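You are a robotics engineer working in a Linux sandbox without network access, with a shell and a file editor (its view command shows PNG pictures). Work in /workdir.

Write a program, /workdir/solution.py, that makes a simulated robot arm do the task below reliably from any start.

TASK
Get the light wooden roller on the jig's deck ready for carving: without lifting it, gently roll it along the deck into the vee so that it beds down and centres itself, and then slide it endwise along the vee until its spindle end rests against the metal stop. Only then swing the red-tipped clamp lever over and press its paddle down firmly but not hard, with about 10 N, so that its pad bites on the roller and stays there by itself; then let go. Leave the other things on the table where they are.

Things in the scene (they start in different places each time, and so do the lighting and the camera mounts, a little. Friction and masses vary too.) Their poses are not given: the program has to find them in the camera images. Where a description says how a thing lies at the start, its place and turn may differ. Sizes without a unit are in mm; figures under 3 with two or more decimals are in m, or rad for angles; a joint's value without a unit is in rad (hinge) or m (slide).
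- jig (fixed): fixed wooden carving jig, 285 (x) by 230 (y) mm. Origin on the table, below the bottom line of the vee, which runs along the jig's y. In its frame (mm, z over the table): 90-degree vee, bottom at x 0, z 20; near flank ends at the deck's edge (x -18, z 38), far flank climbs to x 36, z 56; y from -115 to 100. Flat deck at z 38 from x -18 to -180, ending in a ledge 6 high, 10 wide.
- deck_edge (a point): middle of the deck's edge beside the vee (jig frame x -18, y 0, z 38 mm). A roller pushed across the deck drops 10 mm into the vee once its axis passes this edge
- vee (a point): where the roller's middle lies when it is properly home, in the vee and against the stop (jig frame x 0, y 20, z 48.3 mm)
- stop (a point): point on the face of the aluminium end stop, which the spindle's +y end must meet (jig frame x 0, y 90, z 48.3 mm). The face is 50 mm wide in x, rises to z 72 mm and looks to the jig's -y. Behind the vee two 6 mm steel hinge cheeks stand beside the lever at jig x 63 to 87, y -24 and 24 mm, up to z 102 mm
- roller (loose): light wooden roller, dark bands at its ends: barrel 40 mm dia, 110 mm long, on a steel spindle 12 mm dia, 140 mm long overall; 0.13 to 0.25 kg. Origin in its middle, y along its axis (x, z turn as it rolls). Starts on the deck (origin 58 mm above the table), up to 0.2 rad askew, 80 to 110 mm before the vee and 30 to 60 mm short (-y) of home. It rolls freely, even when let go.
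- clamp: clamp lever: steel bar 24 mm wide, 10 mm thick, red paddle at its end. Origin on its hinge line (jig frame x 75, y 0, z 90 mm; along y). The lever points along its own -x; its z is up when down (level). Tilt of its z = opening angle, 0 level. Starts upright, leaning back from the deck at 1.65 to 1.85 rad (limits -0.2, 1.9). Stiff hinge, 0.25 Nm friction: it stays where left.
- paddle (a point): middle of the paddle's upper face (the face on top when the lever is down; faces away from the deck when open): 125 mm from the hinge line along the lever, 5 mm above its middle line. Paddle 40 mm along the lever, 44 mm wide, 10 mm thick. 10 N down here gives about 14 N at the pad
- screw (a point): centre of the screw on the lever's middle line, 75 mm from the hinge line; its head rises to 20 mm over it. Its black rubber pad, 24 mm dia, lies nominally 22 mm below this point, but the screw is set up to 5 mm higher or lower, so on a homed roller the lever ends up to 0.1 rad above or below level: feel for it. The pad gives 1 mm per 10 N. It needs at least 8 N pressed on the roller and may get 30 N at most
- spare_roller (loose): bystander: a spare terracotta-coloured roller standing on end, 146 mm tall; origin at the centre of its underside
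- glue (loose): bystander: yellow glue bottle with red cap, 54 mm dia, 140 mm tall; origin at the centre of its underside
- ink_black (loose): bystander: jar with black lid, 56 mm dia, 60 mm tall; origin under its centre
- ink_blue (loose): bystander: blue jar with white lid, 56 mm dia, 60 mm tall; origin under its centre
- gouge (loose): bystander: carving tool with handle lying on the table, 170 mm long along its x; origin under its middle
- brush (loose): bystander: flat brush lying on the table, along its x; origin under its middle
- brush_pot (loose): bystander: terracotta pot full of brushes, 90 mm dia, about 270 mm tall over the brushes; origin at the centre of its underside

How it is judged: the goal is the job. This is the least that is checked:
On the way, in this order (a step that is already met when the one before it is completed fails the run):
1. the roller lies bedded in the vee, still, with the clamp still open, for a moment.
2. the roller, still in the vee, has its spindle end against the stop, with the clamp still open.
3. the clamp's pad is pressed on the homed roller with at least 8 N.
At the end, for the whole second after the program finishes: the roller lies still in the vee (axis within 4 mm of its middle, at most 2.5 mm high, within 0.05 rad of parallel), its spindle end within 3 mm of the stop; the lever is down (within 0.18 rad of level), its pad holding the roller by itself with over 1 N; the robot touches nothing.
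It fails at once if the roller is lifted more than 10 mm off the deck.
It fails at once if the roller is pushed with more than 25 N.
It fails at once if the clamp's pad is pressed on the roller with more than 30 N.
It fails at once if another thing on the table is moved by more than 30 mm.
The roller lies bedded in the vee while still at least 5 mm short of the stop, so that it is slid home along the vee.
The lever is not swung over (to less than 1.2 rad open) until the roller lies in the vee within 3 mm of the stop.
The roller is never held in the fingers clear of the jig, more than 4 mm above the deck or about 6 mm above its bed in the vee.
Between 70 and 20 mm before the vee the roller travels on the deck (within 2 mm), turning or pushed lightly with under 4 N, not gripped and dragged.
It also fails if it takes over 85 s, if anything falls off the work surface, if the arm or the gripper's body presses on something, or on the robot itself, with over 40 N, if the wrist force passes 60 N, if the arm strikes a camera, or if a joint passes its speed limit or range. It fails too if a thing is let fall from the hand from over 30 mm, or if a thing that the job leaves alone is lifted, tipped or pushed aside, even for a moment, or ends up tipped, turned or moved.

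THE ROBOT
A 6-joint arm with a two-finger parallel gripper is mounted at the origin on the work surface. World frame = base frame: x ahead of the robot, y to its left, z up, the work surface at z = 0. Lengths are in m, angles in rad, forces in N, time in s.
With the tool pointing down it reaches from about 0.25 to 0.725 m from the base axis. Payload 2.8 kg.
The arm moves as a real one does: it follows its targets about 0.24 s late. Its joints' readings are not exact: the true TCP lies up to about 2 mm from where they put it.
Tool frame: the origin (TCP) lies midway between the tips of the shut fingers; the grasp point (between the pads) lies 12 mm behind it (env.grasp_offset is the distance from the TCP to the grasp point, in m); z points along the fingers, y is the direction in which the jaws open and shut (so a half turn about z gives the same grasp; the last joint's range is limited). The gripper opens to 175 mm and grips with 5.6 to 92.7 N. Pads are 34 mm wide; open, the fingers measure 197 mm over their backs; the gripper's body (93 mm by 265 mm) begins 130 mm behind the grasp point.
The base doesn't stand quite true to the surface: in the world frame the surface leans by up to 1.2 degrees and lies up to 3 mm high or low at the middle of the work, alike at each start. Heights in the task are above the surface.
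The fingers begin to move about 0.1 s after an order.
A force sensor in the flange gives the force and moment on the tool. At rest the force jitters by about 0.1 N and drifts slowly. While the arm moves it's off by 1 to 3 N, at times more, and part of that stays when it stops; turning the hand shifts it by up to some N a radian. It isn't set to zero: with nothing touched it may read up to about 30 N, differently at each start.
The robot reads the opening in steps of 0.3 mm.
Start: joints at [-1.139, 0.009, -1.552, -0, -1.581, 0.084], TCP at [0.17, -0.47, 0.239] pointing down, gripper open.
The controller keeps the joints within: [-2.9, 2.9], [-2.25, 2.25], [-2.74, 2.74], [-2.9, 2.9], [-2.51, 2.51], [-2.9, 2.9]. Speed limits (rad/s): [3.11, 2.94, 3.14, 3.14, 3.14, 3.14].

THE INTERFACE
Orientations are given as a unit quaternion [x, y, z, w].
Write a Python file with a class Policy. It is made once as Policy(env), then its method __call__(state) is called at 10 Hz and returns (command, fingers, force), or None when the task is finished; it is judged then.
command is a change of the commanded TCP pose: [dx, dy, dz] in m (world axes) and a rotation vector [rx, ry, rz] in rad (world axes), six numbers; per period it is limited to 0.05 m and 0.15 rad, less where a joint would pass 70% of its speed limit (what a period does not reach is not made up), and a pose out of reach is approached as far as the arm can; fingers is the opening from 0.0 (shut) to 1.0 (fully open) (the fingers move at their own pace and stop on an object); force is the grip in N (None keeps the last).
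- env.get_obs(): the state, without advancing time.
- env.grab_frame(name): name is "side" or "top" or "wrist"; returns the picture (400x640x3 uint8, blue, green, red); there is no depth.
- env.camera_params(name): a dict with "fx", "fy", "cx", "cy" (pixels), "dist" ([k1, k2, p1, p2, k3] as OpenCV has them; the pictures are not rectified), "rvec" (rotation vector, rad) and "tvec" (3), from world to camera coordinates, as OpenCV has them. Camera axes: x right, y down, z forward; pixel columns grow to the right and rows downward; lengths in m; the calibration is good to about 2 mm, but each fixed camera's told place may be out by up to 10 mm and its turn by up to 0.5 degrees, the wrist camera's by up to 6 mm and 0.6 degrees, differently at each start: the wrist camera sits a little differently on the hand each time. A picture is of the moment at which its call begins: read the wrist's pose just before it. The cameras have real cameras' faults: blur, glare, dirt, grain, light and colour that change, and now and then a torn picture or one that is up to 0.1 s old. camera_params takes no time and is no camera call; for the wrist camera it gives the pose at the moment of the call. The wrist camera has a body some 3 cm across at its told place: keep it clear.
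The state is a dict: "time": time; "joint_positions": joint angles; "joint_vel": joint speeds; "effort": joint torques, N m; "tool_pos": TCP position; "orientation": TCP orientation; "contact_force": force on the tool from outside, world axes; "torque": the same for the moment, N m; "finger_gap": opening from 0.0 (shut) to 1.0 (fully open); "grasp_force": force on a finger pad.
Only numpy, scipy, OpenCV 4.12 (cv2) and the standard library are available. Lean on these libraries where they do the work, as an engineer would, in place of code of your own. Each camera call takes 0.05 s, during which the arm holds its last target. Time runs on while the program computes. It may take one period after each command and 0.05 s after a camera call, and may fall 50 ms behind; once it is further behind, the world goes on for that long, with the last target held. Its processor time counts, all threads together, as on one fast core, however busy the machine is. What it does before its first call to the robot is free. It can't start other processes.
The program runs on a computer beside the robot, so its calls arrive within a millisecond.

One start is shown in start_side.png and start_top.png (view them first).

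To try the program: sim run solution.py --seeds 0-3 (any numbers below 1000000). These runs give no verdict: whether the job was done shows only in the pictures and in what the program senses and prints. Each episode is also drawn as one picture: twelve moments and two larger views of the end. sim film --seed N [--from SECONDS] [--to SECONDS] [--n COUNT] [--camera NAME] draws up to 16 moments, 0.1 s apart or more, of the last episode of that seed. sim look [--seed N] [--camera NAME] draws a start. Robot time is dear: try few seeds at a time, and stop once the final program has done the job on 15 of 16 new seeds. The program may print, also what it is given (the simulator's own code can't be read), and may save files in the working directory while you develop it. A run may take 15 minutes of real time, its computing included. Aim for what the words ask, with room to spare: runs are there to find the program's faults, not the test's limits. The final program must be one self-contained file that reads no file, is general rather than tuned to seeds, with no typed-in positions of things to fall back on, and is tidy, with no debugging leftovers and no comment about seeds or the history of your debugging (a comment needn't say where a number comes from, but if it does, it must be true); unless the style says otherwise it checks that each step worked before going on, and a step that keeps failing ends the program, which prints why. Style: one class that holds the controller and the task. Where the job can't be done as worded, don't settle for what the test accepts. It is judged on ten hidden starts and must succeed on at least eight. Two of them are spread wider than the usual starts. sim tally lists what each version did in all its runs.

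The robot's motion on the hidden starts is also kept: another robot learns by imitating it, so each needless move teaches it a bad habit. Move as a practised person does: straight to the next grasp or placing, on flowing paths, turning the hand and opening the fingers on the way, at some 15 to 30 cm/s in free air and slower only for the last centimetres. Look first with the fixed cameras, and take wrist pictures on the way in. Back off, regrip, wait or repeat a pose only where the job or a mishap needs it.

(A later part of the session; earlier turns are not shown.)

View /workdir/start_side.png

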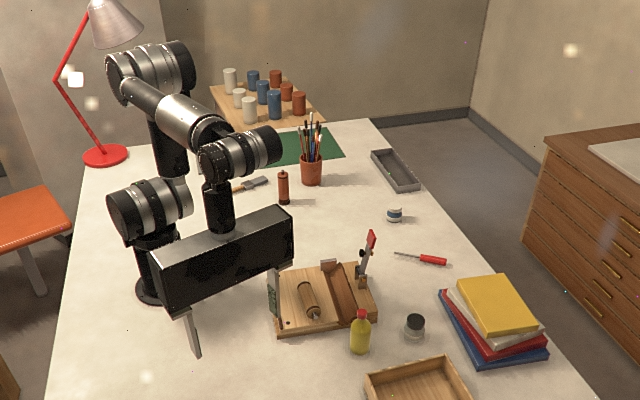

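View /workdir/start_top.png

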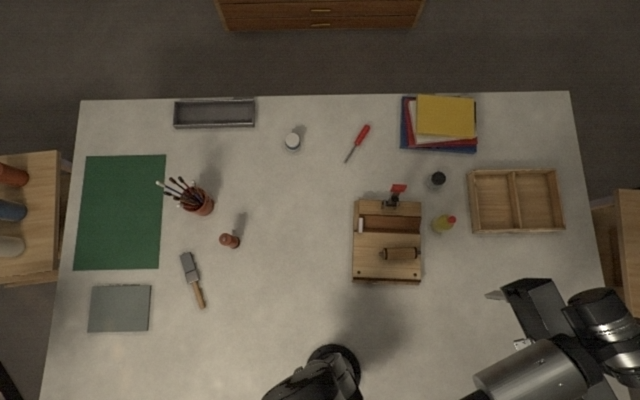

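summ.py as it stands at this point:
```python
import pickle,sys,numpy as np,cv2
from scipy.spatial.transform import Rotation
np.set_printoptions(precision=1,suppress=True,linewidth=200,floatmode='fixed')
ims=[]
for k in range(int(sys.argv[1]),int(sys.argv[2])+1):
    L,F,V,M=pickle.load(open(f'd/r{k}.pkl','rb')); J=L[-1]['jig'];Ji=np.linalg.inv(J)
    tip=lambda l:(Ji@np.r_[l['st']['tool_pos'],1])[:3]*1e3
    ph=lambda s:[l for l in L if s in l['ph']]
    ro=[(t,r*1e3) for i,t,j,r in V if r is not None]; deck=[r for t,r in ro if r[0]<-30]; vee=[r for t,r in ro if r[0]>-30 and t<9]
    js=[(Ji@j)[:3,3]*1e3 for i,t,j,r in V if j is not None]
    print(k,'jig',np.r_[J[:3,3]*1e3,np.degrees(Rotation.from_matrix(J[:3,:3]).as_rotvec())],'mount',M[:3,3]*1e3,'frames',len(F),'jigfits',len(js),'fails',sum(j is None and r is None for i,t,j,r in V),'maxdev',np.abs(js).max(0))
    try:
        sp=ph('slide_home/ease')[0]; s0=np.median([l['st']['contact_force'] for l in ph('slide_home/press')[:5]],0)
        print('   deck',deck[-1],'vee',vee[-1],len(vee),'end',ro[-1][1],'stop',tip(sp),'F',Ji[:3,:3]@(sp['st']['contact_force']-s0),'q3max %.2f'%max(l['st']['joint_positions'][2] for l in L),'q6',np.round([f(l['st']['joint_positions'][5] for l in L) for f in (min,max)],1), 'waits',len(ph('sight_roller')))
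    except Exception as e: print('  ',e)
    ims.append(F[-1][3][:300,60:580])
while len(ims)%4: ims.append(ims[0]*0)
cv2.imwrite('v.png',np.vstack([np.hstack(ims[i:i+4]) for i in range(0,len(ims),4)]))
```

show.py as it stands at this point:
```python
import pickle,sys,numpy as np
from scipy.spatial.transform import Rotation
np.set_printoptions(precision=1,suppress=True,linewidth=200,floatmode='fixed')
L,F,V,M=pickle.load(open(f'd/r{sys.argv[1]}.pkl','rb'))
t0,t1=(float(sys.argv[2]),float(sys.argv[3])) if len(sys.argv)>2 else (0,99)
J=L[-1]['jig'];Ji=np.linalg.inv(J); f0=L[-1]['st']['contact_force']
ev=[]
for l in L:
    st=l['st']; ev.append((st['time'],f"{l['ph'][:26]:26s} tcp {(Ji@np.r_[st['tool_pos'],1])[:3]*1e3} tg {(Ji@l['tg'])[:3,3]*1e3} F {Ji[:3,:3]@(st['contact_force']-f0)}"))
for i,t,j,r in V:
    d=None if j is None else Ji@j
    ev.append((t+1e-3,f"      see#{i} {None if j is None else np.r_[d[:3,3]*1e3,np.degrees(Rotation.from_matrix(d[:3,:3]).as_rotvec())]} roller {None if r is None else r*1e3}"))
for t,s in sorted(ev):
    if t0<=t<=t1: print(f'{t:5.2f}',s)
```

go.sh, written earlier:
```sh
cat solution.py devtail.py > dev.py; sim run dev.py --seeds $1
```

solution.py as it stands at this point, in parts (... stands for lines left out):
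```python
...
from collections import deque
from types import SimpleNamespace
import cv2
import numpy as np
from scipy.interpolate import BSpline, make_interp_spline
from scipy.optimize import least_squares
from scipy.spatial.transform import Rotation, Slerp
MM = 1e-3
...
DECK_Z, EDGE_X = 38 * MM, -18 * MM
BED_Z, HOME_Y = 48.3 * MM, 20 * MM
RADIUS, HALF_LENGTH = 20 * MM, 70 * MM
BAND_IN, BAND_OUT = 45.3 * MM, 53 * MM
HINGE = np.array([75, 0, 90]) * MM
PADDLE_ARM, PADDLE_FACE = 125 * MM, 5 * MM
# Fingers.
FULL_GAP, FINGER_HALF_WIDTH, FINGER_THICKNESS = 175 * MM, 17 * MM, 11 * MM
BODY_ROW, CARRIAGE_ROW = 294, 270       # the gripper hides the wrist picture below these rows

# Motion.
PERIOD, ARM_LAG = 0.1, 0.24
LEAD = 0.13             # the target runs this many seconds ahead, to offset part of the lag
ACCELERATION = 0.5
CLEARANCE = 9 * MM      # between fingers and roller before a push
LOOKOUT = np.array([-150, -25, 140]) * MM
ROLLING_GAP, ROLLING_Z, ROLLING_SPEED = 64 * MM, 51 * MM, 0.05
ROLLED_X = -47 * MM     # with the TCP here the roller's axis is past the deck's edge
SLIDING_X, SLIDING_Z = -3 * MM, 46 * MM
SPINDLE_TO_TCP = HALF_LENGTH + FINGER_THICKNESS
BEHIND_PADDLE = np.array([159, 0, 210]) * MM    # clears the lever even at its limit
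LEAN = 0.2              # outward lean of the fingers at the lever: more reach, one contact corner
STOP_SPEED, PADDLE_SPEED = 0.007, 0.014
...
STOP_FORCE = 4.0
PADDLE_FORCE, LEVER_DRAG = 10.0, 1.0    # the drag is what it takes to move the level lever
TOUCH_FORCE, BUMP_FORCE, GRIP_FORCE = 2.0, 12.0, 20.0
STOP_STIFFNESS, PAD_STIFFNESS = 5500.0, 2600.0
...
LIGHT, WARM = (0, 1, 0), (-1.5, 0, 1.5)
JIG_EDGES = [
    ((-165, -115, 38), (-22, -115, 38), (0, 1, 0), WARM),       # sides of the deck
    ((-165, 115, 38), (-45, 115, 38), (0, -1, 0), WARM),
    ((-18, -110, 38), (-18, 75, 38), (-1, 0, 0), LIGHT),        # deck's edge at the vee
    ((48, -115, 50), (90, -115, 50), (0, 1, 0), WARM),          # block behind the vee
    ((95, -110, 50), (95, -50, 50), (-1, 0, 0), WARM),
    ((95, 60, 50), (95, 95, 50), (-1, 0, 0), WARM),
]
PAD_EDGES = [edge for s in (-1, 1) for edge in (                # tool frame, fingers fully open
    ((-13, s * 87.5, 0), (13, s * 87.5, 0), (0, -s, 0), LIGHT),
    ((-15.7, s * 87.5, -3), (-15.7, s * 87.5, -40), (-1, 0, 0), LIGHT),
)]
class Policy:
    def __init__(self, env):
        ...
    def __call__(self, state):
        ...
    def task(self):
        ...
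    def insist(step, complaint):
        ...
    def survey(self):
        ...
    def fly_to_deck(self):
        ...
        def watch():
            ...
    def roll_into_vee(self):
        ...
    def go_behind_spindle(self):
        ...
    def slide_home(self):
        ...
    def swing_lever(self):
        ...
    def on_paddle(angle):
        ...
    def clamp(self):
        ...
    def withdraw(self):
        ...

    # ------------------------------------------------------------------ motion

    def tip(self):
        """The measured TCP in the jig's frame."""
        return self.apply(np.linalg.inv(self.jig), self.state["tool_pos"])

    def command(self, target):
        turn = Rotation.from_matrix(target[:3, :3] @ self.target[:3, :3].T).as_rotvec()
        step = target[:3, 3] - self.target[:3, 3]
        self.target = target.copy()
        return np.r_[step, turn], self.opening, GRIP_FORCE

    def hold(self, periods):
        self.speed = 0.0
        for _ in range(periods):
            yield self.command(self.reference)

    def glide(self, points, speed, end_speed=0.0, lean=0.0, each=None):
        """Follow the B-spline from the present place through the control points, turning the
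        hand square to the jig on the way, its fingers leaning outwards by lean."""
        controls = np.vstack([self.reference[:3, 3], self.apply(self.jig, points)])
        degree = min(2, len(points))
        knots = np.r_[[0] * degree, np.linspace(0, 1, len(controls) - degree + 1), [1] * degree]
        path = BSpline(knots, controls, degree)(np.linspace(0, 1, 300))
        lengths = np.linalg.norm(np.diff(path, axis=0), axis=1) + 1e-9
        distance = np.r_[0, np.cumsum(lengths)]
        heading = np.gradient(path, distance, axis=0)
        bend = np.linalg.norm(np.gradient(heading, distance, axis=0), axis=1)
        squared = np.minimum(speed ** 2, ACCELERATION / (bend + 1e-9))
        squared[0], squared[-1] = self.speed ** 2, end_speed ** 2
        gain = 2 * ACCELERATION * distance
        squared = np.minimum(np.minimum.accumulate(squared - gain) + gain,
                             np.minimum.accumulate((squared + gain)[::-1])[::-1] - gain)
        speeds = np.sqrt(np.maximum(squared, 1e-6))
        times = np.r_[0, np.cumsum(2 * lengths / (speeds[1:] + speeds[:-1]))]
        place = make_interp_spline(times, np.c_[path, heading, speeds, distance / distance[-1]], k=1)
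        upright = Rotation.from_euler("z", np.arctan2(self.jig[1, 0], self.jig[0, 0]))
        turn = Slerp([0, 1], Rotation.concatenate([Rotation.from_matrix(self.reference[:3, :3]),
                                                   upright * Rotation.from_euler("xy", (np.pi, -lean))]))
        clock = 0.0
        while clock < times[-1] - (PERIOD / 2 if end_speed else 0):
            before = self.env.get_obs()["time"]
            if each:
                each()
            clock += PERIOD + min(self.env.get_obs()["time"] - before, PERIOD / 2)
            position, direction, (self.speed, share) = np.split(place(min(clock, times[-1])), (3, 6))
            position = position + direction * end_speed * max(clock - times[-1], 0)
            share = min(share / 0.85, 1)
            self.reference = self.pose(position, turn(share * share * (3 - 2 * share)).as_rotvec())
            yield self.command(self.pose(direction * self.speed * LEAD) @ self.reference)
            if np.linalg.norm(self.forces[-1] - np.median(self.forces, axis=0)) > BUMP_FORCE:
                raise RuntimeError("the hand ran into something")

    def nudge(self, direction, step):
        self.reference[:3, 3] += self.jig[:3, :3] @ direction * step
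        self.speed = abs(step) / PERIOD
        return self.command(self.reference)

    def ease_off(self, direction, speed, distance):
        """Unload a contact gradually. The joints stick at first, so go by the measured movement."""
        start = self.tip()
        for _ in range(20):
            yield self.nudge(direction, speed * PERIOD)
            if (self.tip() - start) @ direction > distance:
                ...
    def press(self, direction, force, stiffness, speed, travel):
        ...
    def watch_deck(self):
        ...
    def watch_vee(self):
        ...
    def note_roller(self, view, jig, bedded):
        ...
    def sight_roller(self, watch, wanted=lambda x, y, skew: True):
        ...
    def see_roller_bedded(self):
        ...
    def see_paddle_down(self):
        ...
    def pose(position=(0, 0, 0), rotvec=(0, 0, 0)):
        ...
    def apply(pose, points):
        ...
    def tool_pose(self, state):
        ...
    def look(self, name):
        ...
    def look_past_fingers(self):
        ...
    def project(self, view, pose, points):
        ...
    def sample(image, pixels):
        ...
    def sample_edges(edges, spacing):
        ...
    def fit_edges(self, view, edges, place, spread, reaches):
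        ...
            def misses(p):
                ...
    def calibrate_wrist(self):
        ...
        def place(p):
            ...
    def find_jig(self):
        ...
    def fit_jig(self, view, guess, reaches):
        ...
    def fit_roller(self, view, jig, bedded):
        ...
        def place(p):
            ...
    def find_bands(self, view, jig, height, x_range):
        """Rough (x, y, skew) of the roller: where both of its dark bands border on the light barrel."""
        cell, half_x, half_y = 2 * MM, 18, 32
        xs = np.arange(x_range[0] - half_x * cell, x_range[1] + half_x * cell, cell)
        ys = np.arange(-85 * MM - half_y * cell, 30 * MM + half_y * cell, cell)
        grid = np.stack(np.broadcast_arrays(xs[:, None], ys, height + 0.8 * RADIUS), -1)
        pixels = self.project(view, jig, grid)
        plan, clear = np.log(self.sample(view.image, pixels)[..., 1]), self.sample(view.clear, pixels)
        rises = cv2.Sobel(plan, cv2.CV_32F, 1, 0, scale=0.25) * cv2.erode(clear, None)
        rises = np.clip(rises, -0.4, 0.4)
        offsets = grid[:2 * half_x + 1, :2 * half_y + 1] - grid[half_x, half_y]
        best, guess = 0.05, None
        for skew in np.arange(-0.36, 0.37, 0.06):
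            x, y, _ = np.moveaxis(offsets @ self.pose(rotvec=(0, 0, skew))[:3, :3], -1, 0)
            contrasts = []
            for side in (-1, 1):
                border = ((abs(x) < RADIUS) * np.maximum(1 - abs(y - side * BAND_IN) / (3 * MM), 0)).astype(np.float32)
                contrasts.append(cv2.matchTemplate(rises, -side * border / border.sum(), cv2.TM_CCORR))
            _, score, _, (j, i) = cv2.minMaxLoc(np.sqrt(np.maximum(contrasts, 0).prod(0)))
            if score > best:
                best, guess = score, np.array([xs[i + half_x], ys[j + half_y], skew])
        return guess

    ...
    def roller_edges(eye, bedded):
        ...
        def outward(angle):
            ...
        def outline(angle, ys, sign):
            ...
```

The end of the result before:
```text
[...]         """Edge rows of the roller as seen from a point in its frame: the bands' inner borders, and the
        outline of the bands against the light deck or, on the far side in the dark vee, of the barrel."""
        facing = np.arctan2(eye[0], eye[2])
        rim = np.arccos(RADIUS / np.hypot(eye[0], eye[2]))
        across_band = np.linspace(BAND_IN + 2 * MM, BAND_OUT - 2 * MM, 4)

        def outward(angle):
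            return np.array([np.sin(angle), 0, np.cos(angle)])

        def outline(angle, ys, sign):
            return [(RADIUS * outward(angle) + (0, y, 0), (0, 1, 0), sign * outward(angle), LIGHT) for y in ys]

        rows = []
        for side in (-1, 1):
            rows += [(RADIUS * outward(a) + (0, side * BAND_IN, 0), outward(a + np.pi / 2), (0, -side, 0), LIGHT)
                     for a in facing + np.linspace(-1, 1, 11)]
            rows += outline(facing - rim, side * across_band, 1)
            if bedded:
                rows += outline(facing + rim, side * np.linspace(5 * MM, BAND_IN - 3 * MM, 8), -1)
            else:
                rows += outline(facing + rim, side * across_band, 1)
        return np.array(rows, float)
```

```bash
cd /workdir; python3 - <<'E'
s=open('solution.py').read()
s=s.replace('''                border = ((abs(x) < RADIUS) * np.maximum(1 - abs(y - side * BAND_IN) / (3 * MM), 0)).astype(np.float32)
                contrasts.append(cv2.matchTemplate(rises, -side * border / border.sum(), cv2.TM_CCORR))
''','''                border = (abs(x) < RADIUS) * np.maximum(1 - abs(y - side * BAND_IN) / (3 * MM), 0)
                contrasts.append(cv2.matchTemplate(rises, np.float32(-side * border / border.sum()), cv2.TM_CCORR))
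''')
open('solution.py','w').write(s)
E
sim run solution.py --seeds 100-107 | tee o1.txt | grep -v -e drawn -e printed
```

```text
seed 100: ran (16.9 s)
  peaks (forces smoothed over 0.04 s; joint_speed as a share of its limit): {'wrist_N': 11.26, 'joint_speed': 0.23}
    Paddle pressed with 10.3 N, lever at 0.02 rad.
    Done: the roller is clamped in the vee against the stop.
seed 101: ran (17.75 s)
  peaks (forces smoothed over 0.04 s; joint_speed as a share of its limit): {'wrist_N': 10.94, 'joint_speed': 0.23}
    Paddle pressed with 9.9 N, lever at 0.02 rad.
    Done: the roller is clamped in the vee against the stop.
seed 102: ran (17.15 s)
  peaks (forces smoothed over 0.04 s; joint_speed as a share of its limit): {'wrist_N': 12.0, 'joint_speed': 0.28}
    Paddle pressed with 10.5 N, lever at 0.02 rad.
    Done: the roller is clamped in the vee against the stop.
seed 103: ran (17.07 s, 0.07 s of it while the program computed)
  peaks (forces smoothed over 0.04 s; joint_speed as a share of its limit): {'wrist_N': 10.83, 'joint_speed': 0.25}
    Paddle pressed with 10.4 N, lever at 0.01 rad.
    Done: the roller is clamped in the vee against the stop.
seed 104: ran (18.65 s)
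  peaks (forces smoothed over 0.04 s; joint_speed as a share of its limit): {'wrist_N': 10.91, 'joint_speed': 0.26}
    Paddle pressed with 10.7 N, lever at -0.05 rad.
    Done: the roller is clamped in the vee against the stop.
seed 105: ran (17.65 s)
  peaks (forces smoothed over 0.04 s; joint_speed as a share of its limit): {'wrist_N': 11.38, 'joint_speed': 0.27}
    Paddle pressed with 10.5 N, lever at 0.01 rad.
    Done: the roller is clamped in the vee against the stop.
seed 106: ran (18.08 s, 0.08 s of it while the program computed)
  peaks (forces smoothed over 0.04 s; joint_speed as a share of its limit): {'wrist_N': 10.81, 'joint_speed': 0.24}
    Paddle pressed with 9.8 N, lever at -0.03 rad.
    Done: the roller is clamped in the vee against the stop.
seed 107: ran (17.9 s)
  peaks (forces smoothed over 0.04 s; joint_speed as a share of its limit): {'wrist_N': 10.75, 'joint_speed': 0.24}
    Paddle pressed with 9.8 N, lever at -0.05 rad.
    Done: the roller is clamped in the vee against the stop.
8 run
```

```bash
cd /workdir; sim run solution.py --seeds 108-115 | tee o2.txt | grep -v -e drawn -e printed; python3 -c "
import re,cv2,numpy as np
p=re.findall(r'/workdir/pics/\S+png',open('o1.txt').read()+open('o2.txt').read());print(p[-1])
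im=[cv2.imread(f)[700:1000,60:540] for f in p]
cv2.imwrite('v.png',np.vstack([np.hstack(im[i:i+4]) for i in range(0,16,4)]))
im=[cv2.imread(f)[760:1060,680:1160] for f in p]
cv2.imwrite('v0.png',np.vstack([np.hstack(im[i:i+4]) for i in range(0,16,4)]))"; sim tally
```

View /workdir/v.png

View /workdir/v0.png

```text
seed 108: ran (18.35 s)
  peaks (forces smoothed over 0.04 s; joint_speed as a share of its limit): {'wrist_N': 11.19, 'joint_speed': 0.26}
    Paddle pressed with 10.3 N, lever at -0.04 rad.
    Done: the roller is clamped in the vee against the stop.
seed 109: ran (18.11 s, 0.06 s of it while the program computed)
  peaks (forces smoothed over 0.04 s; joint_speed as a share of its limit): {'wrist_N': 11.12, 'joint_speed': 0.25}
    Paddle pressed with 10.8 N, lever at -0.07 rad.
    Done: the roller is clamped in the vee against the stop.
seed 110: ran (17.7 s, 0.05 s of it while the program computed)
  peaks (forces smoothed over 0.04 s; joint_speed as a share of its limit): {'wrist_N': 11.63, 'joint_speed': 0.29}
    Paddle pressed with 10.6 N, lever at -0.02 rad.
    Done: the roller is clamped in the vee against the stop.
seed 111: ran (19.85 s)
  peaks (forces smoothed over 0.04 s; joint_speed as a share of its limit): {'wrist_N': 11.7, 'joint_speed': 0.23}
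    Paddle pressed with 11.4 N, lever at 0.02 rad.
    Done: the roller is clamped in the vee against the stop.
seed 112: ran (18.45 s)
  peaks (forces smoothed over 0.04 s; joint_speed as a share of its limit): {'wrist_N': 11.78, 'joint_speed': 0.26}
    Paddle pressed with 10.8 N, lever at -0.05 rad.
    Done: the roller is clamped in the vee against the stop.
seed 113: ran (17.55 s)
  peaks (forces smoothed over 0.04 s; joint_speed as a share of its limit): {'wrist_N': 10.58, 'joint_speed': 0.24}
    Paddle pressed with 9.9 N, lever at -0.03 rad.
    Done: the roller is clamped in the vee against the stop.
seed 114: ran (18.65 s)
  peaks (forces smoothed over 0.04 s; joint_speed as a share of its limit): {'wrist_N': 10.52, 'joint_speed': 0.25}
    Paddle pressed with 10.2 N, lever at 0.04 rad.
    Stopped: the clamped roller is not seen at the stop.
seed 115: ran (17.7 s)
  peaks (forces smoothed over 0.04 s; joint_speed as a share of its limit): {'wrist_N': 11.48, 'joint_speed': 0.24}
    Paddle pressed with 10.5 N, lever at -0.00 rad.
    Done: the roller is clamped in the vee against the stop.
8 run
/workdir/pics/film_40_115.png
version 1, probe.py: 2 runs, on seeds 0-1; peak wrist force 0 N, highest fall 0 mm, largest shift of a thing to be left alone 0 mm
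version 2, probe.py: 3 runs, on seeds 0-2; peak wrist force 1 N, highest fall 0 mm, largest shift of a thing to be left alone 0 mm
version 3, dev.py: 1 runs, on seeds 2; peak wrist force 1 N, highest fall 1 mm, largest shift of a thing to be left alone 0 mm
version 4, dev.py: 1 runs, on seeds 2; peak wrist force 13 N, highest fall 2 mm, largest shift of a thing to be left alone 0 mm
version 5, dev.py: 4 runs, on seeds 0-1,3-4; peak wrist force 13 N, highest fall 2 mm, largest shift of a thing to be left alone 0 mm
version 6, t.py: 1 runs, on seeds 0; peak wrist force 12 N, highest fall 2 mm, largest shift of a thing to be left alone 0 mm
version 7, dev.py: 8 runs, on seeds 5-12; peak wrist force 12 N, highest fall 2 mm, largest shift of a thing to be left alone 0 mm
version 8, dev.py: 4 runs, on seeds 6,10-12; peak wrist force 12 N, highest fall 2 mm, largest shift of a thing to be left alone 0 mm
version 9, solution.py as it stands: 16 runs, on seeds 100-115; peak wrist force 12 N, highest fall 2 mm, largest shift of a thing to be left alone 0 mm
```

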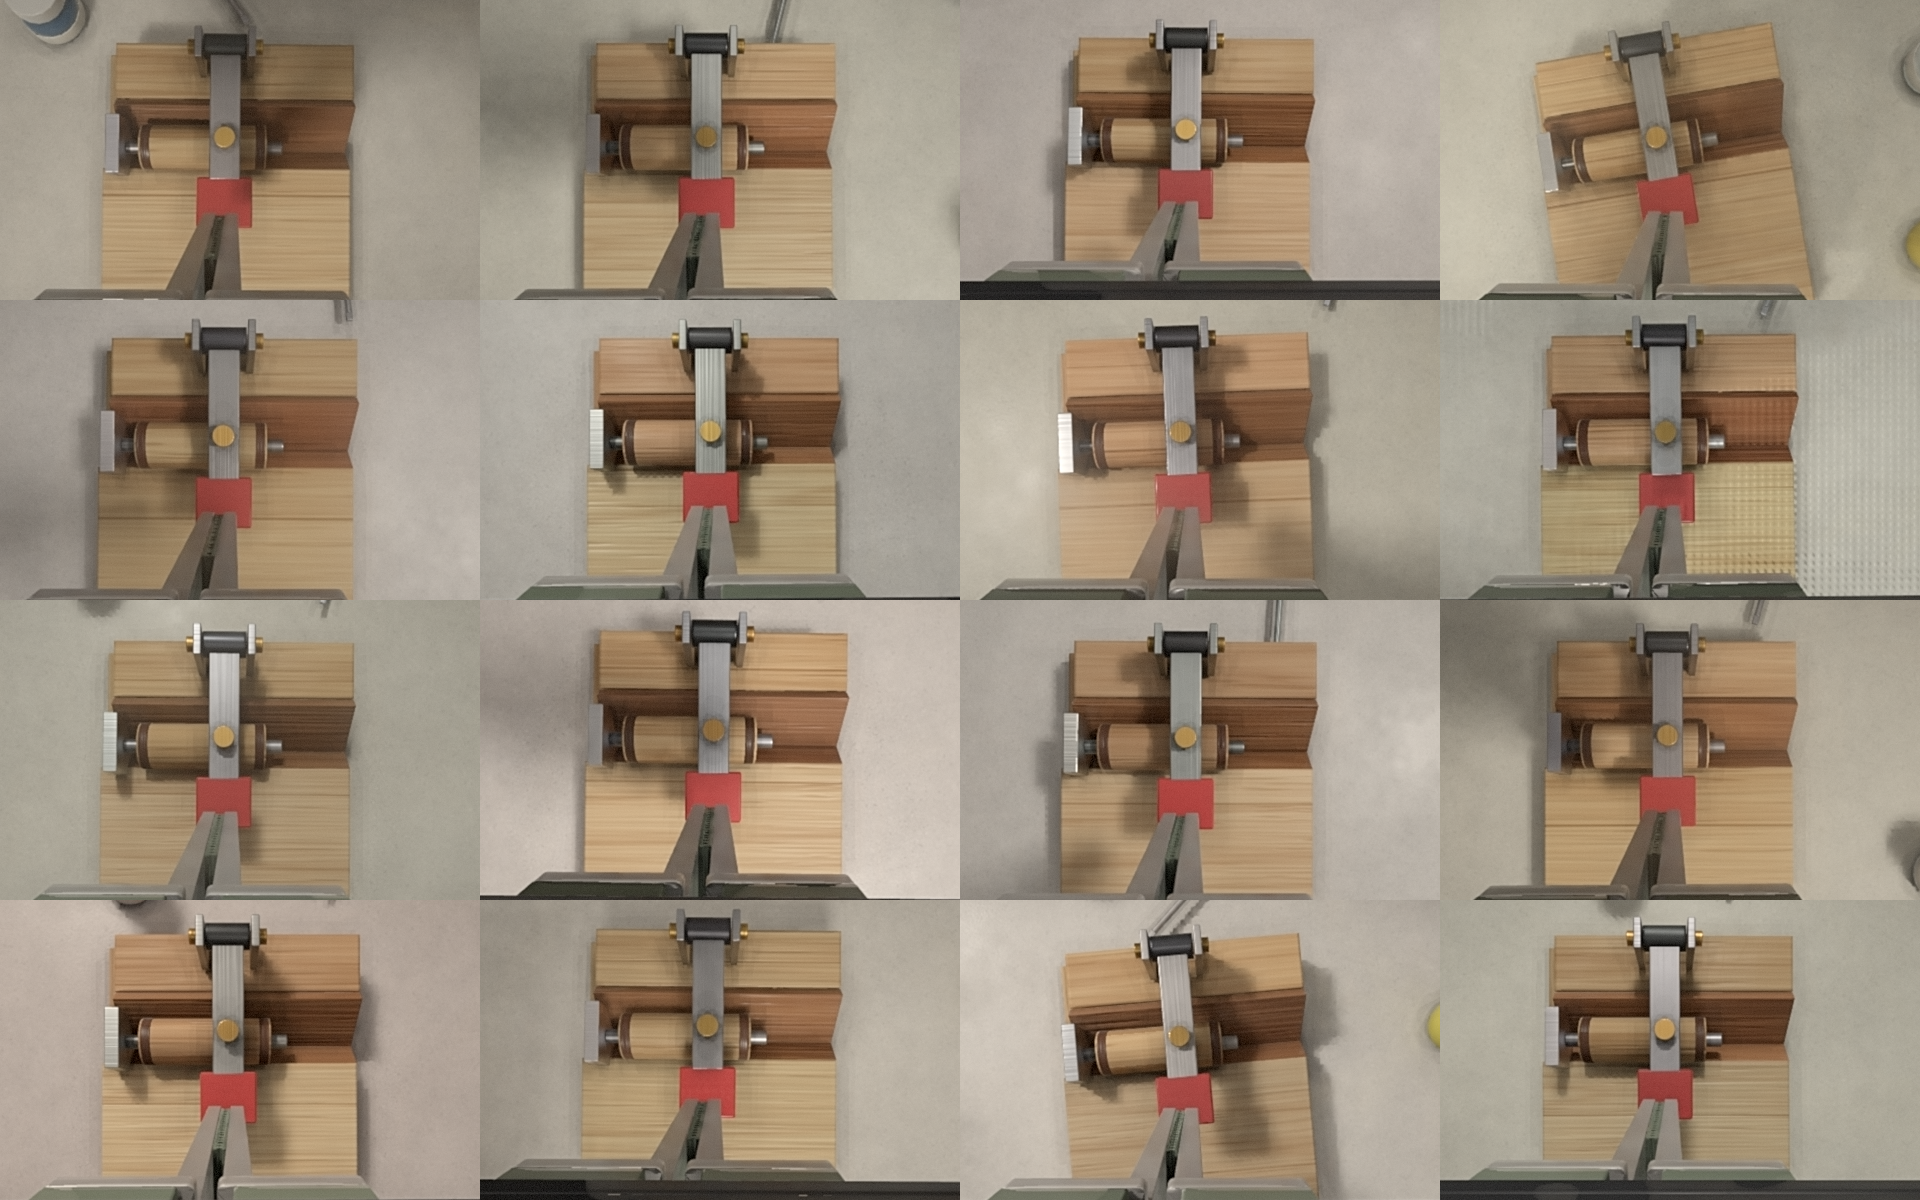

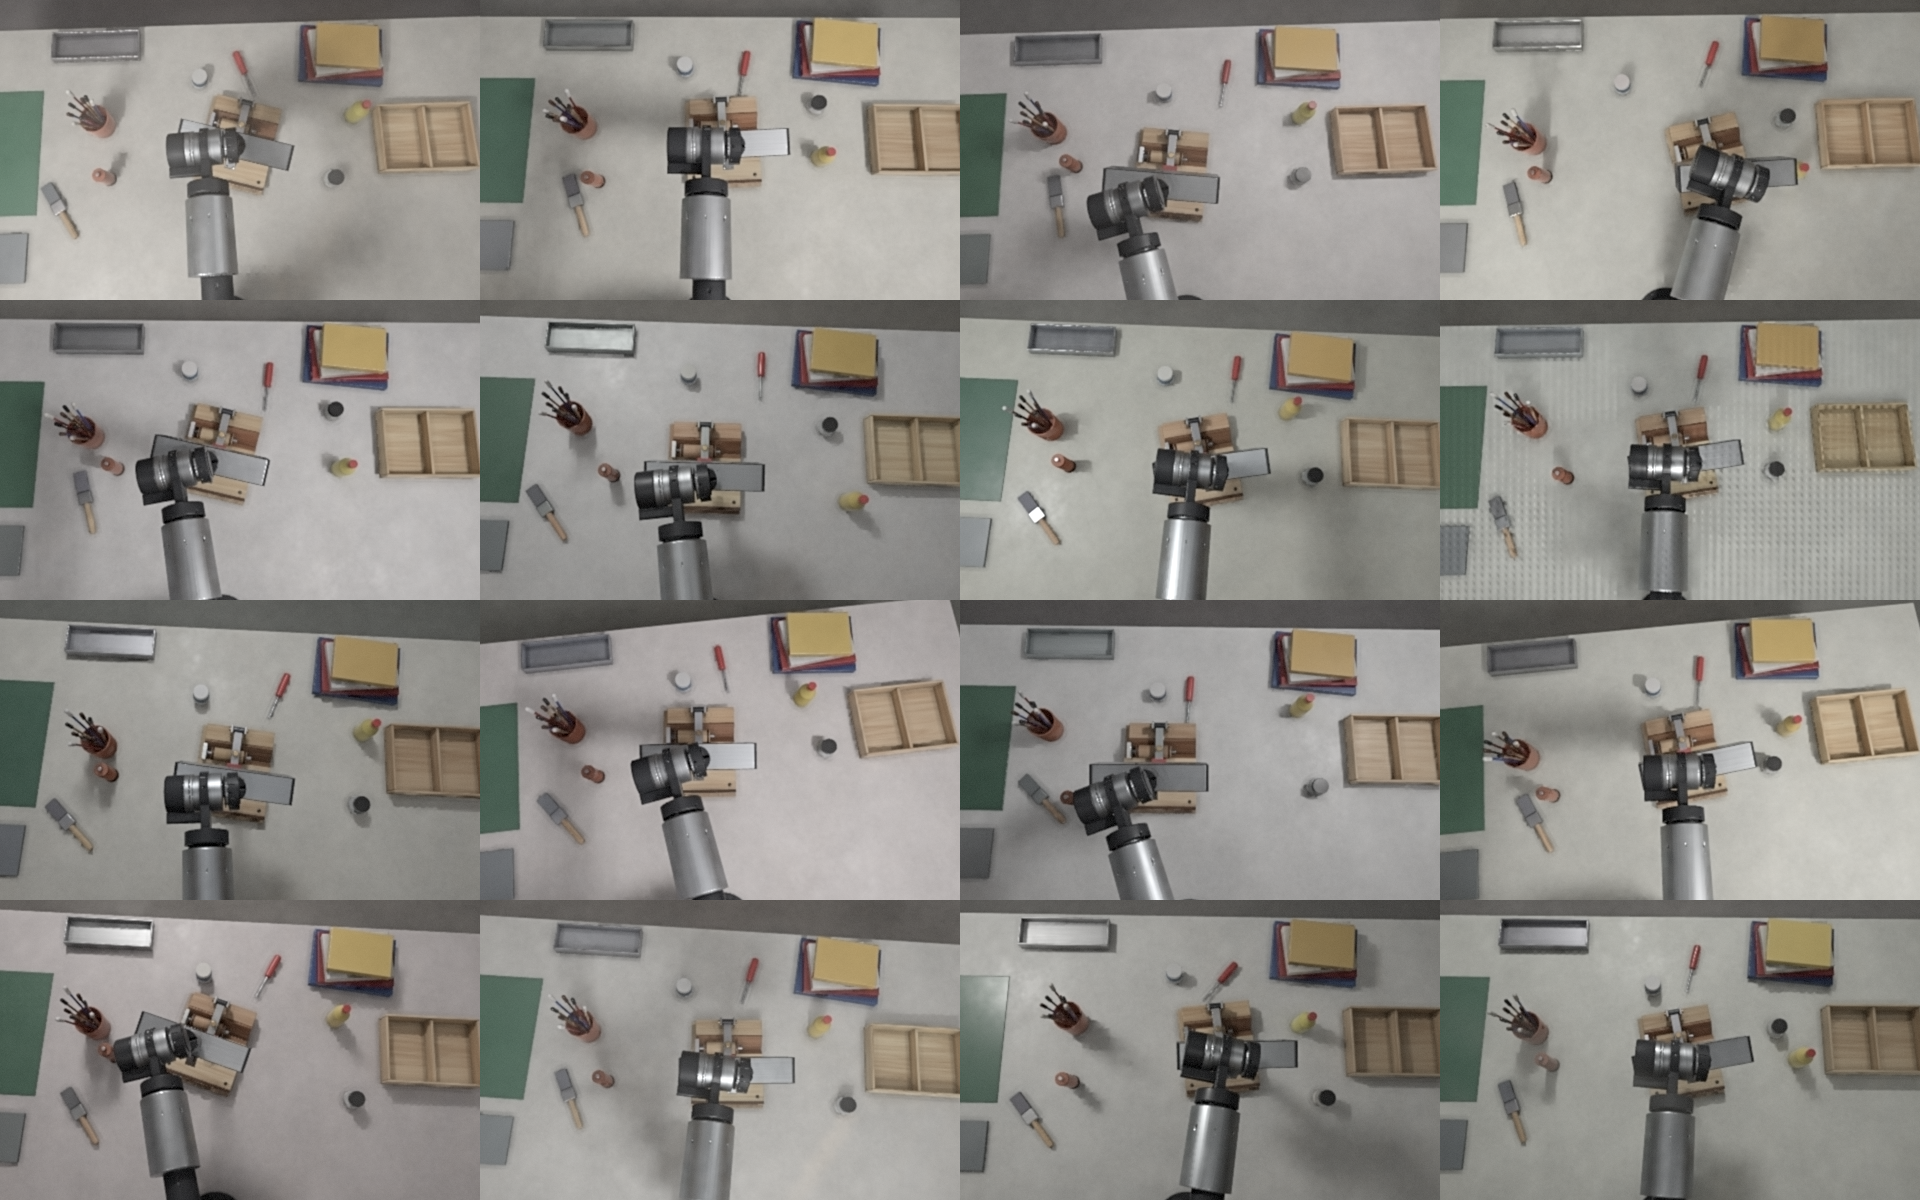

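```bash
cd /workdir; python3 - <<'E'
s=open('solution.py').read()
def rp(a,b):
    global s
    assert a in s,a
    s=s.replace(a,b)
a=s.index("    def command(self"); b=s.index("    def hold(self")
s=s[:a]+'''    def command(self, target):
        """Step the arm's target towards a pose, within what one period allows."""
        step = target[:3, 3] - self.target[:3, 3]
        turn = Rotation.from_matrix(target[:3, :3] @ self.target[:3, :3].T).as_rotvec()
        step /= max(1, np.linalg.norm(step) / MAX_STEP)
        turn /= max(1, np.linalg.norm(turn) / MAX_TURN)
        self.target[:3, 3] += step
        self.target[:3, :3] = Rotation.from_rotvec(turn).as_matrix() @ self.target[:3, :3]
        return np.r_[step, turn], self.opening, GRIP_FORCE

'''+s[b:]
rp("ACCELERATION = 0.5\n","MAX_STEP, MAX_TURN = 0.049, 0.145       # per period\nACCELERATION, TURN_RATE = 0.5, 0.75     # the latter is a mean over a path, in rad/s\n")
a=s.index("    def glide(self"); b=s.index("    def nudge(self")
s=s[:a]+'''    def glide(self, points, speed, end_speed=0.0, lean=0.0, each=None):
        """Follow the B-spline from the present place through the control points, turning the hand square
        to the jig on the way, its fingers leaning outwards by lean. each is called once a period."""
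        yaw = np.arctan2(self.jig[1, 0], self.jig[0, 0])
        start, end = Rotation.from_matrix(self.reference[:3, :3]), Rotation.from_euler("xyz", (np.pi, -lean, yaw))
        turn = Slerp([0, 1], Rotation.concatenate([start, end]))
        duration, place = self.plan(points, speed, end_speed, (end * start.inv()).magnitude())
        clock = 0.0
        while clock < duration - (PERIOD / 2 if end_speed else 0):
            before = self.env.get_obs()["time"]
            if each:
                each()
            clock += PERIOD + min(self.env.get_obs()["time"] - before, PERIOD / 2)
            position, direction, (self.speed, share) = np.split(place(min(clock, duration)), (3, 6))
            position = position + direction * end_speed * max(clock - duration, 0)
            share = min(share / 0.85, 1)
            self.reference = self.pose(position, turn(share * share * (3 - 2 * share)).as_rotvec())
            yield self.command(self.pose(direction * self.speed * LEAD) @ self.reference)
            if np.linalg.norm(self.forces[-1] - np.median(self.forces, axis=0)) > BUMP_FORCE:
                raise RuntimeError("the hand ran into something")

    def plan(self, points, speed, end_speed, angle):
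        """Time a path: its duration, and (position, direction, speed, share done) as a function of time."""
        controls = np.vstack([self.reference[:3, 3], self.apply(self.jig, points)])
        degree = min(2, len(points))
        knots = np.r_[[0] * degree, np.linspace(0, 1, len(controls) - degree + 1), [1] * degree]
        path = BSpline(knots, controls, degree)(np.linspace(0, 1, 300))
        lengths = np.linalg.norm(np.diff(path, axis=0), axis=1) + 1e-9
        distance = np.r_[0, np.cumsum(lengths)]
        heading = np.gradient(path, distance, axis=0)
        bend = np.linalg.norm(np.gradient(heading, distance, axis=0), axis=1)
        speed = min(speed, TURN_RATE * distance[-1] / (angle + 1e-9))
        squared = np.minimum(speed ** 2, ACCELERATION / (bend + 1e-9))
        squared[0], squared[-1] = self.speed ** 2, end_speed ** 2
        gain = 2 * ACCELERATION * distance
        squared = np.minimum(np.minimum.accumulate(squared - gain) + gain,
                             np.minimum.accumulate((squared + gain)[::-1])[::-1] - gain)
        speeds = np.sqrt(np.maximum(squared, 1e-6))
        times = np.r_[0, np.cumsum(2 * lengths / (speeds[1:] + speeds[:-1]))]
        return times[-1], make_interp_spline(times, np.c_[path, heading, speeds, distance / distance[-1]], k=1)

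'''+s[b:]
open('solution.py','w').write(s)
s=open('summ.py').read()
s=s.replace("'waits',","'roterr %.3f'%np.linalg.norm((Rotation.from_quat(L[-1]['st']['orientation'])*Rotation.from_matrix(L[-1]['tg'][:3,:3]).inv()).as_rotvec()),'waits',")
open('summ.py','w').write(s)
E
for s in 103 114 111; do sh go.sh $s | grep -v -e drawn -e printed; done; python3 summ.py 24 26; python3 show.py 26 0 8 | cut -c1-125
```

```text
seed 103: ran (17.4 s)
  peaks (forces smoothed over 0.04 s; joint_speed as a share of its limit): {'wrist_N': 11.3, 'joint_speed': 0.26}
    Paddle pressed with 11.0 N, lever at -0.01 rad.
    Done: the roller is clamped in the vee against the stop.
    log 24
1 run
seed 114: ran (17.2 s)
  peaks (forces smoothed over 0.04 s; joint_speed as a share of its limit): {'wrist_N': 10.49, 'joint_speed': 0.23}
    Paddle pressed with 10.2 N, lever at 0.04 rad.
    Done: the roller is clamped in the vee against the stop.
    log 25
1 run
seed 111: ran (17.0 s)
  peaks (forces smoothed over 0.04 s; joint_speed as a share of its limit): {'wrist_N': 11.51, 'joint_speed': 0.21}
    Paddle pressed with 10.8 N, lever at 0.02 rad.
    Done: the roller is clamped in the vee against the stop.
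    log 26
1 run
24 jig [ 517.0 -136.4   -0.1    0.0    0.0   12.7] mount [-3.9  2.9  0.1] frames 14 jigfits 7 fails 0 maxdev [0.7 2.8 1.2]
   deck [-83.7 -37.5  65.8] vee [  0.1 -38.1   1.1] 2 end [ 0.4 18.5  0.8] stop [ -2.8 -62.3  46.8] F [-0.9 -5.8 -0.4] q3max -1.22 q6 [-0.6  0.1] roterr 0.001 waits 4
25 jig [578.9 -87.5   0.6   0.0   0.0   7.0] mount [-2.4  0.1  3.0] frames 14 jigfits 7 fails 0 maxdev [1.0 3.6 0.4]
   deck [-91.8 -21.2   8.9] vee [ -1.0 -20.6  -2.2] 2 end [ -2.6  19.2 -42.0] stop [ -2.8 -61.4  46.7] F [-0.5 -7.2 -0.4] q3max -1.02 q6 [-0.4  0.1] roterr 0.001 waits 4
26 jig [561.8 -50.4   1.5   0.0   0.0   5.6] mount [-2.9  1.3 -0.8] frames 14 jigfits 7 fails 0 maxdev [1.0 1.6 2.8]
   deck [-86.3 -37.6 194.4] vee [ -0.2 -38.6  -5.0] 2 end [-0.6 17.5 10.1] stop [ -2.8 -63.3  46.7] F [-0.7 -7.7 -0.3] q3max -1.12 q6 [-0.3  0.2] roterr 0.001 waits 4
 0.00 fly_to_deck/glide          tcp [-430.4 -379.2  236.5] tg [-420.4 -367.2  235.8] F [ 1.6 -2.3 -0.6]
 0.20 fly_to_deck/glide          tcp [-430.4 -379.1  236.6] tg [-409.8 -354.4  235.1] F [ 1.4 -3.7 -0.3]
 0.30 fly_to_deck/glide          tcp [-427.6 -375.6  236.7] tg [-396.0 -337.8  234.0] F [ 1.3 -4.4 -0.7]
 0.40 fly_to_deck/glide          tcp [-420.7 -366.9  236.2] tg [-379.1 -317.4  232.6] F [ 0.8 -4.1 -0.0]
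 0.50 fly_to_deck/glide          tcp [-410.3 -354.7  235.8] tg [-359.5 -293.9  230.7] F [ 0.5 -2.4 -0.4]
 0.60 fly_to_deck/glide          tcp [-396.9 -339.5  235.0] tg [-342.3 -273.2  228.7] F [ 1.8 -3.9 -1.5]
 0.70 fly_to_deck/glide          tcp [-380.9 -321.0  233.9] tg [-325.1 -252.6  226.5] F [-0.6 -2.7 -0.1]
 0.80 fly_to_deck/glide          tcp [-363.8 -300.9  232.5] tg [-308.0 -232.0  224.0] F [ 1.7 -2.5  0.6]
 0.90 fly_to_deck/glide          tcp [-346.5 -280.6  230.7] tg [-290.9 -211.4  221.2] F [ 1.6 -3.4 -0.5]
 1.00 fly_to_deck/glide          tcp [-329.4 -260.1  228.6] tg [-273.8 -190.8  217.9] F [ 1.3 -2.9 -0.7]
 1.10 fly_to_deck/glide          tcp [-312.3 -239.6  226.1] tg [-256.7 -170.3  214.2] F [ 0.5 -0.1 -0.5]
 1.20 fly_to_deck/glide          tcp [-295.3 -219.1  223.3] tg [-239.7 -149.9  210.0] F [1.6 0.8 1.0]
 1.30 fly_to_deck/glide          tcp [-278.3 -198.7  220.1] tg [-222.8 -129.5  205.0] F [-1.1 -1.2  0.1]
 1.40 fly_to_deck/glide          tcp [-261.3 -178.4  216.5] tg [-206.0 -109.3  199.0] F [ 1.4 -1.6  0.4]
 1.50 fly_to_deck/glide          tcp [-244.4 -158.1  212.3] tg [-189.3  -89.4  191.8] F [ 3.2  0.3 -0.8]
 1.60 fly_to_deck/glide          tcp [-227.4 -137.9  208.1] tg [-173.1  -69.8  182.6] F [-0.2  0.9 -0.5]
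 1.70 fly_to_deck/glide          tcp [-210.4 -118.0  203.3] tg [-153.4  -46.1  164.8] F [0.4 0.9 2.0]
 1.70       see#2 None roller [-86.5 -36.4 184.0]
 1.70       see#2 [0.0 0.4 1.7 0.0 0.0 0.7] roller None
 1.85 fly_to_deck/glide          tcp [-187.6  -90.0  193.1] tg [-145.9  -37.2  146.5] F [ 0.0 -1.1 -0.2]
 1.85       see#3 None roller [-87.3 -37.5 187.0]
 1.85       see#3 [ 0.9  0.8 -0.5  0.0  0.0  0.5] roller None
 2.00 fly_to_deck/glide          tcp [-167.5  -65.6  179.2] tg [-147.0  -38.4  129.2] F [ 0.8  0.5 -0.3]
 2.00       see#4 None roller [-87.1 -37.6 190.8]
 2.00       see#4 [ 0.5 -0.0  0.1  0.0  0.0  0.3] roller None
 2.15 insist/roll_into_vee/glide tcp [-154.2  -48.6  162.3] tg [-141.3  -38.6  104.1] F [0.3 1.4 0.8]
 2.15       see#5 None roller [-85.2 -37.0 196.5]
 2.15       see#5 [ 0.5  1.4 -2.8  0.0  0.0 -0.1] roller None
 2.30 insist/roll_into_vee/glide tcp [-148.9  -42.1  143.4] tg [-139.9  -38.2   81.6] F [-0.0 -0.2  0.1]
 2.30       see#6 None roller [-86.5 -37.7 191.5]
 2.30       see#6 [-0.7 -1.4  0.2  0.0  0.0  0.0] roller None
 2.45 insist/roll_into_vee/glide tcp [-144.5  -40.5  121.9] tg [-140.3  -38.3   66.3] F [-0.7  0.4 -0.8]
 2.45       see#7 None roller [-86.4 -37.6 193.5]
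 2.45       see#7 [-0.7 -1.6  0.0  0.0  0.0 -0.1] roller None
 2.60 insist/roll_into_vee/glide tcp [-141.8  -39.7   99.5] tg [-140.5  -38.4   57.1] F [-0.2  0.8  0.3]
 2.60       see#8 None roller [-86.3 -37.6 194.4]
 2.60       see#8 [-1.0 -1.6 -0.1  0.0  0.0 -0.0] roller None
 2.75 insist/roll_into_vee/glide tcp [-140.9  -39.3   80.6] tg [-138.5  -37.6   49.3] F [ 0.4 -0.1  0.3]
 2.85 insist/roll_into_vee/glide tcp [-140.4  -39.1   70.7] tg [-132.0  -37.5   47.5] F [-0.2  0.4  0.6]
 2.95 insist/roll_into_vee/glide tcp [-139.5  -38.8   62.1] tg [-125.7  -37.6   51.0] F [-1.5  0.2 -1.8]
 3.05 insist/roll_into_vee/glide tcp [-137.4  -38.2   55.3] tg [-120.7  -37.6   51.0] F [-0.2  0.7 -1.3]
 3.15 insist/roll_into_vee/glide tcp [-134.6  -37.6   51.4] tg [-115.7  -37.6   51.0] F [-1.6  0.7 -1.3]
 3.25 insist/roll_into_vee/glide tcp [-128.6  -37.8   51.3] tg [-110.7  -37.6   51.0] F [-1.2  0.2 -1.1]
 3.35 insist/roll_into_vee/glide tcp [-122.7  -38.0   51.6] tg [-105.7  -37.6   51.0] F [-0.8  0.2 -0.1]
 3.45 insist/roll_into_vee/glide tcp [-117.5  -38.0   51.7] tg [-100.7  -37.6   51.0] F [-1.8  1.2  0.4]
 3.55 insist/roll_into_vee/glide tcp [-112.4  -38.0   51.7] tg [-95.7 -37.6  51.0] F [-1.0  0.4 -0.3]
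 3.65 insist/roll_into_vee/glide tcp [-107.3  -38.1   51.7] tg [-90.7 -37.6  51.0] F [-0.5 -0.1  0.6]
 3.75 insist/roll_into_vee/glide tcp [-102.3  -38.1   51.7] tg [-85.7 -37.6  51.0] F [-1.6 -0.3  0.7]
 3.85 insist/roll_into_vee/glide tcp [-97.1 -38.1  51.7] tg [-80.7 -37.6  51.0] F [-1.4 -0.5  0.4]
 3.95 insist/roll_into_vee/glide tcp [-91.9 -38.2  51.7] tg [-75.7 -37.6  51.0] F [-1.4  0.5 -0.3]
 4.05 insist/roll_into_vee/glide tcp [-86.6 -38.2  51.7] tg [-70.7 -37.6  51.0] F [-1.6 -0.0 -0.0]
 4.15 insist/roll_into_vee/glide tcp [-81.3 -38.3  51.7] tg [-65.7 -37.6  51.0] F [-1.5  1.0 -0.7]
 4.25 insist/roll_into_vee/glide tcp [-76.3 -38.3  51.7] tg [-60.7 -37.6  51.0] F [-2.0  0.4 -0.1]
 4.35 insist/roll_into_vee/glide tcp [-71.7 -38.2  51.7] tg [-55.7 -37.6  51.0] F [-2.0 -0.4  0.5]
 4.45 insist/roll_into_vee/glide tcp [-66.9 -38.1  51.7] tg [-50.7 -37.6  51.0] F [-1.1  1.2  0.3]
 4.55 insist/roll_into_vee/glide tcp [-62.0 -38.1  51.7] tg [-45.7 -37.6  51.0] F [-1.4  0.8  1.0]
 4.65 insist/roll_into_vee/glide tcp [-57.1 -38.1  51.7] tg [-44.2 -37.6  51.0] F [-1.6  0.5  0.4]
 4.75 insist/roll_into_vee/glide tcp [-52.1 -38.1  51.7] tg [-46.9 -37.6  51.0] F [-0.6  0.9 -0.5]
 4.85 insist/roll_into_vee/see_r tcp [-48.5 -38.1  51.5] tg [-47.0 -37.6  51.0] F [-0.4  0.6 -0.5]
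 4.95 insist/roll_into_vee/see_r tcp [-47.3 -38.0  51.3] tg [-47.0 -37.6  51.0] F [-0.2  0.1 -0.8]
 4.95       see#9 None roller [ -0.3 -38.6  -1.3]
 5.10 go_behind_spindle/glide    tcp [-47.1 -38.0  51.5] tg [-47.0 -46.9  51.0] F [-0.6  0.5 -0.4]
 5.10       see#10 None roller [ -0.2 -38.6  -5.0]
 5.25 go_behind_spindle/glide    tcp [-46.9 -38.0  51.7] tg [-46.9 -61.0  51.0] F [-0.9  0.3 -0.3]
 5.35 go_behind_spindle/glide    tcp [-46.3 -39.8  52.0] tg [-46.6 -79.8  51.0] F [-0.4  1.0 -0.6]
 5.45 go_behind_spindle/glide    tcp [-46.0 -47.4  52.1] tg [-46.0 -94.9  51.0] F [ 0.2  1.3 -1.4]
 5.55 go_behind_spindle/glide    tcp [-45.9 -60.3  52.0] tg [ -45.0 -109.9   51.0] F [-0.9  0.9 -1.1]
 5.65 go_behind_spindle/glide    tcp [-45.7 -75.5  51.7] tg [ -43.1 -124.8   51.0] F [ 0.6 -0.6  0.9]
 5.75 go_behind_spindle/glide    tcp [-45.3 -90.7  51.6] tg [ -40.6 -132.4   51.0] F [ 0.1 -0.3  0.4]
 5.85 go_behind_spindle/glide    tcp [ -44.3 -105.4   51.6] tg [ -37.3 -133.2   51.0] F [-1.2  1.6 -0.5]
 5.95 go_behind_spindle/glide    tcp [ -42.8 -117.7   51.5] tg [ -32.5 -128.6   50.9] F [-0.6 -1.1 -1.1]
 6.05 go_behind_spindle/glide    tcp [ -40.6 -125.5   51.4] tg [ -19.4 -128.6   49.5] F [-0.5 -1.0 -0.1]
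 6.15 go_behind_spindle/glide    tcp [ -37.2 -128.2   51.5] tg [  -2.5 -128.6   46.1] F [-0.4  0.9  0.1]
 6.25 go_behind_spindle/glide    tcp [ -30.6 -129.9   51.6] tg [   1.2 -124.2   45.2] F [-1.8  0.6  0.2]
 6.35 go_behind_spindle/glide    tcp [ -19.6 -130.4   50.4] tg [  -0.3 -116.9   45.5] F [-0.6 -0.5  0.3]
 6.45 go_behind_spindle/glide    tcp [ -10.3 -128.5   47.8] tg [  -3.0 -113.4   46.0] F [ 0.9 -1.0 -1.1]
 6.55 insist/slide_home/glide    tcp [  -5.7 -124.1   45.9] tg [  -3.0 -107.2   46.0] F [ 0.1  0.4 -1.2]
 6.65 insist/slide_home/glide    tcp [  -3.6 -119.3   45.8] tg [  -3.0 -102.2   46.0] F [-0.9 -0.6 -1.1]
 6.75 insist/slide_home/glide    tcp [  -2.9 -114.5   46.1] tg [ -3.0 -97.2  46.0] F [ 0.6 -0.2 -1.2]
 6.85 insist/slide_home/glide    tcp [  -3.5 -109.2   46.4] tg [ -3.0 -92.2  46.0] F [ 0.7 -0.5  0.5]
 6.95 insist/slide_home/glide    tcp [  -3.7 -104.0   46.7] tg [ -3.0 -87.2  46.0] F [ 0.2 -0.1  0.2]
 7.05 insist/slide_home/glide    tcp [ -3.5 -99.0  46.7] tg [ -3.0 -82.2  46.0] F [-0.5 -0.2 -0.8]
 7.15 insist/slide_home/glide    tcp [ -3.3 -94.1  46.7] tg [ -3.0 -77.2  46.0] F [-1.1 -0.8 -0.7]
 7.25 insist/slide_home/glide    tcp [ -3.1 -89.1  46.7] tg [ -3.0 -72.2  46.0] F [-0.9 -1.0 -0.2]
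 7.35 insist/slide_home/glide    tcp [ -3.0 -84.2  46.7] tg [ -3.0 -67.2  46.0] F [-0.9 -0.9 -0.6]
 7.45 insist/slide_home/glide    tcp [ -2.9 -79.2  46.7] tg [ -3.0 -62.2  46.0] F [-1.0 -1.0  0.6]
 7.55 insist/slide_home/glide    tcp [ -2.9 -74.2  46.7] tg [ -3.0 -63.4  46.0] F [-0.5 -0.8 -0.8]
 7.65 insist/slide_home/press    tcp [ -2.8 -69.4  46.7] tg [ -3.0 -64.4  46.0] F [-1.9 -0.4 -0.1]
 7.75 insist/slide_home/press    tcp [ -2.8 -66.3  46.7] tg [ -3.0 -63.7  46.0] F [-0.7 -0.5  0.1]
 7.85 insist/slide_home/press    tcp [ -2.8 -65.3  46.7] tg [ -3.0 -63.0  46.0] F [-0.8 -1.3  0.9]
 7.95 insist/slide_home/press    tcp [ -2.8 -64.9  46.7] tg [ -3.0 -62.3  46.0] F [-0.7 -2.0  0.8]
```

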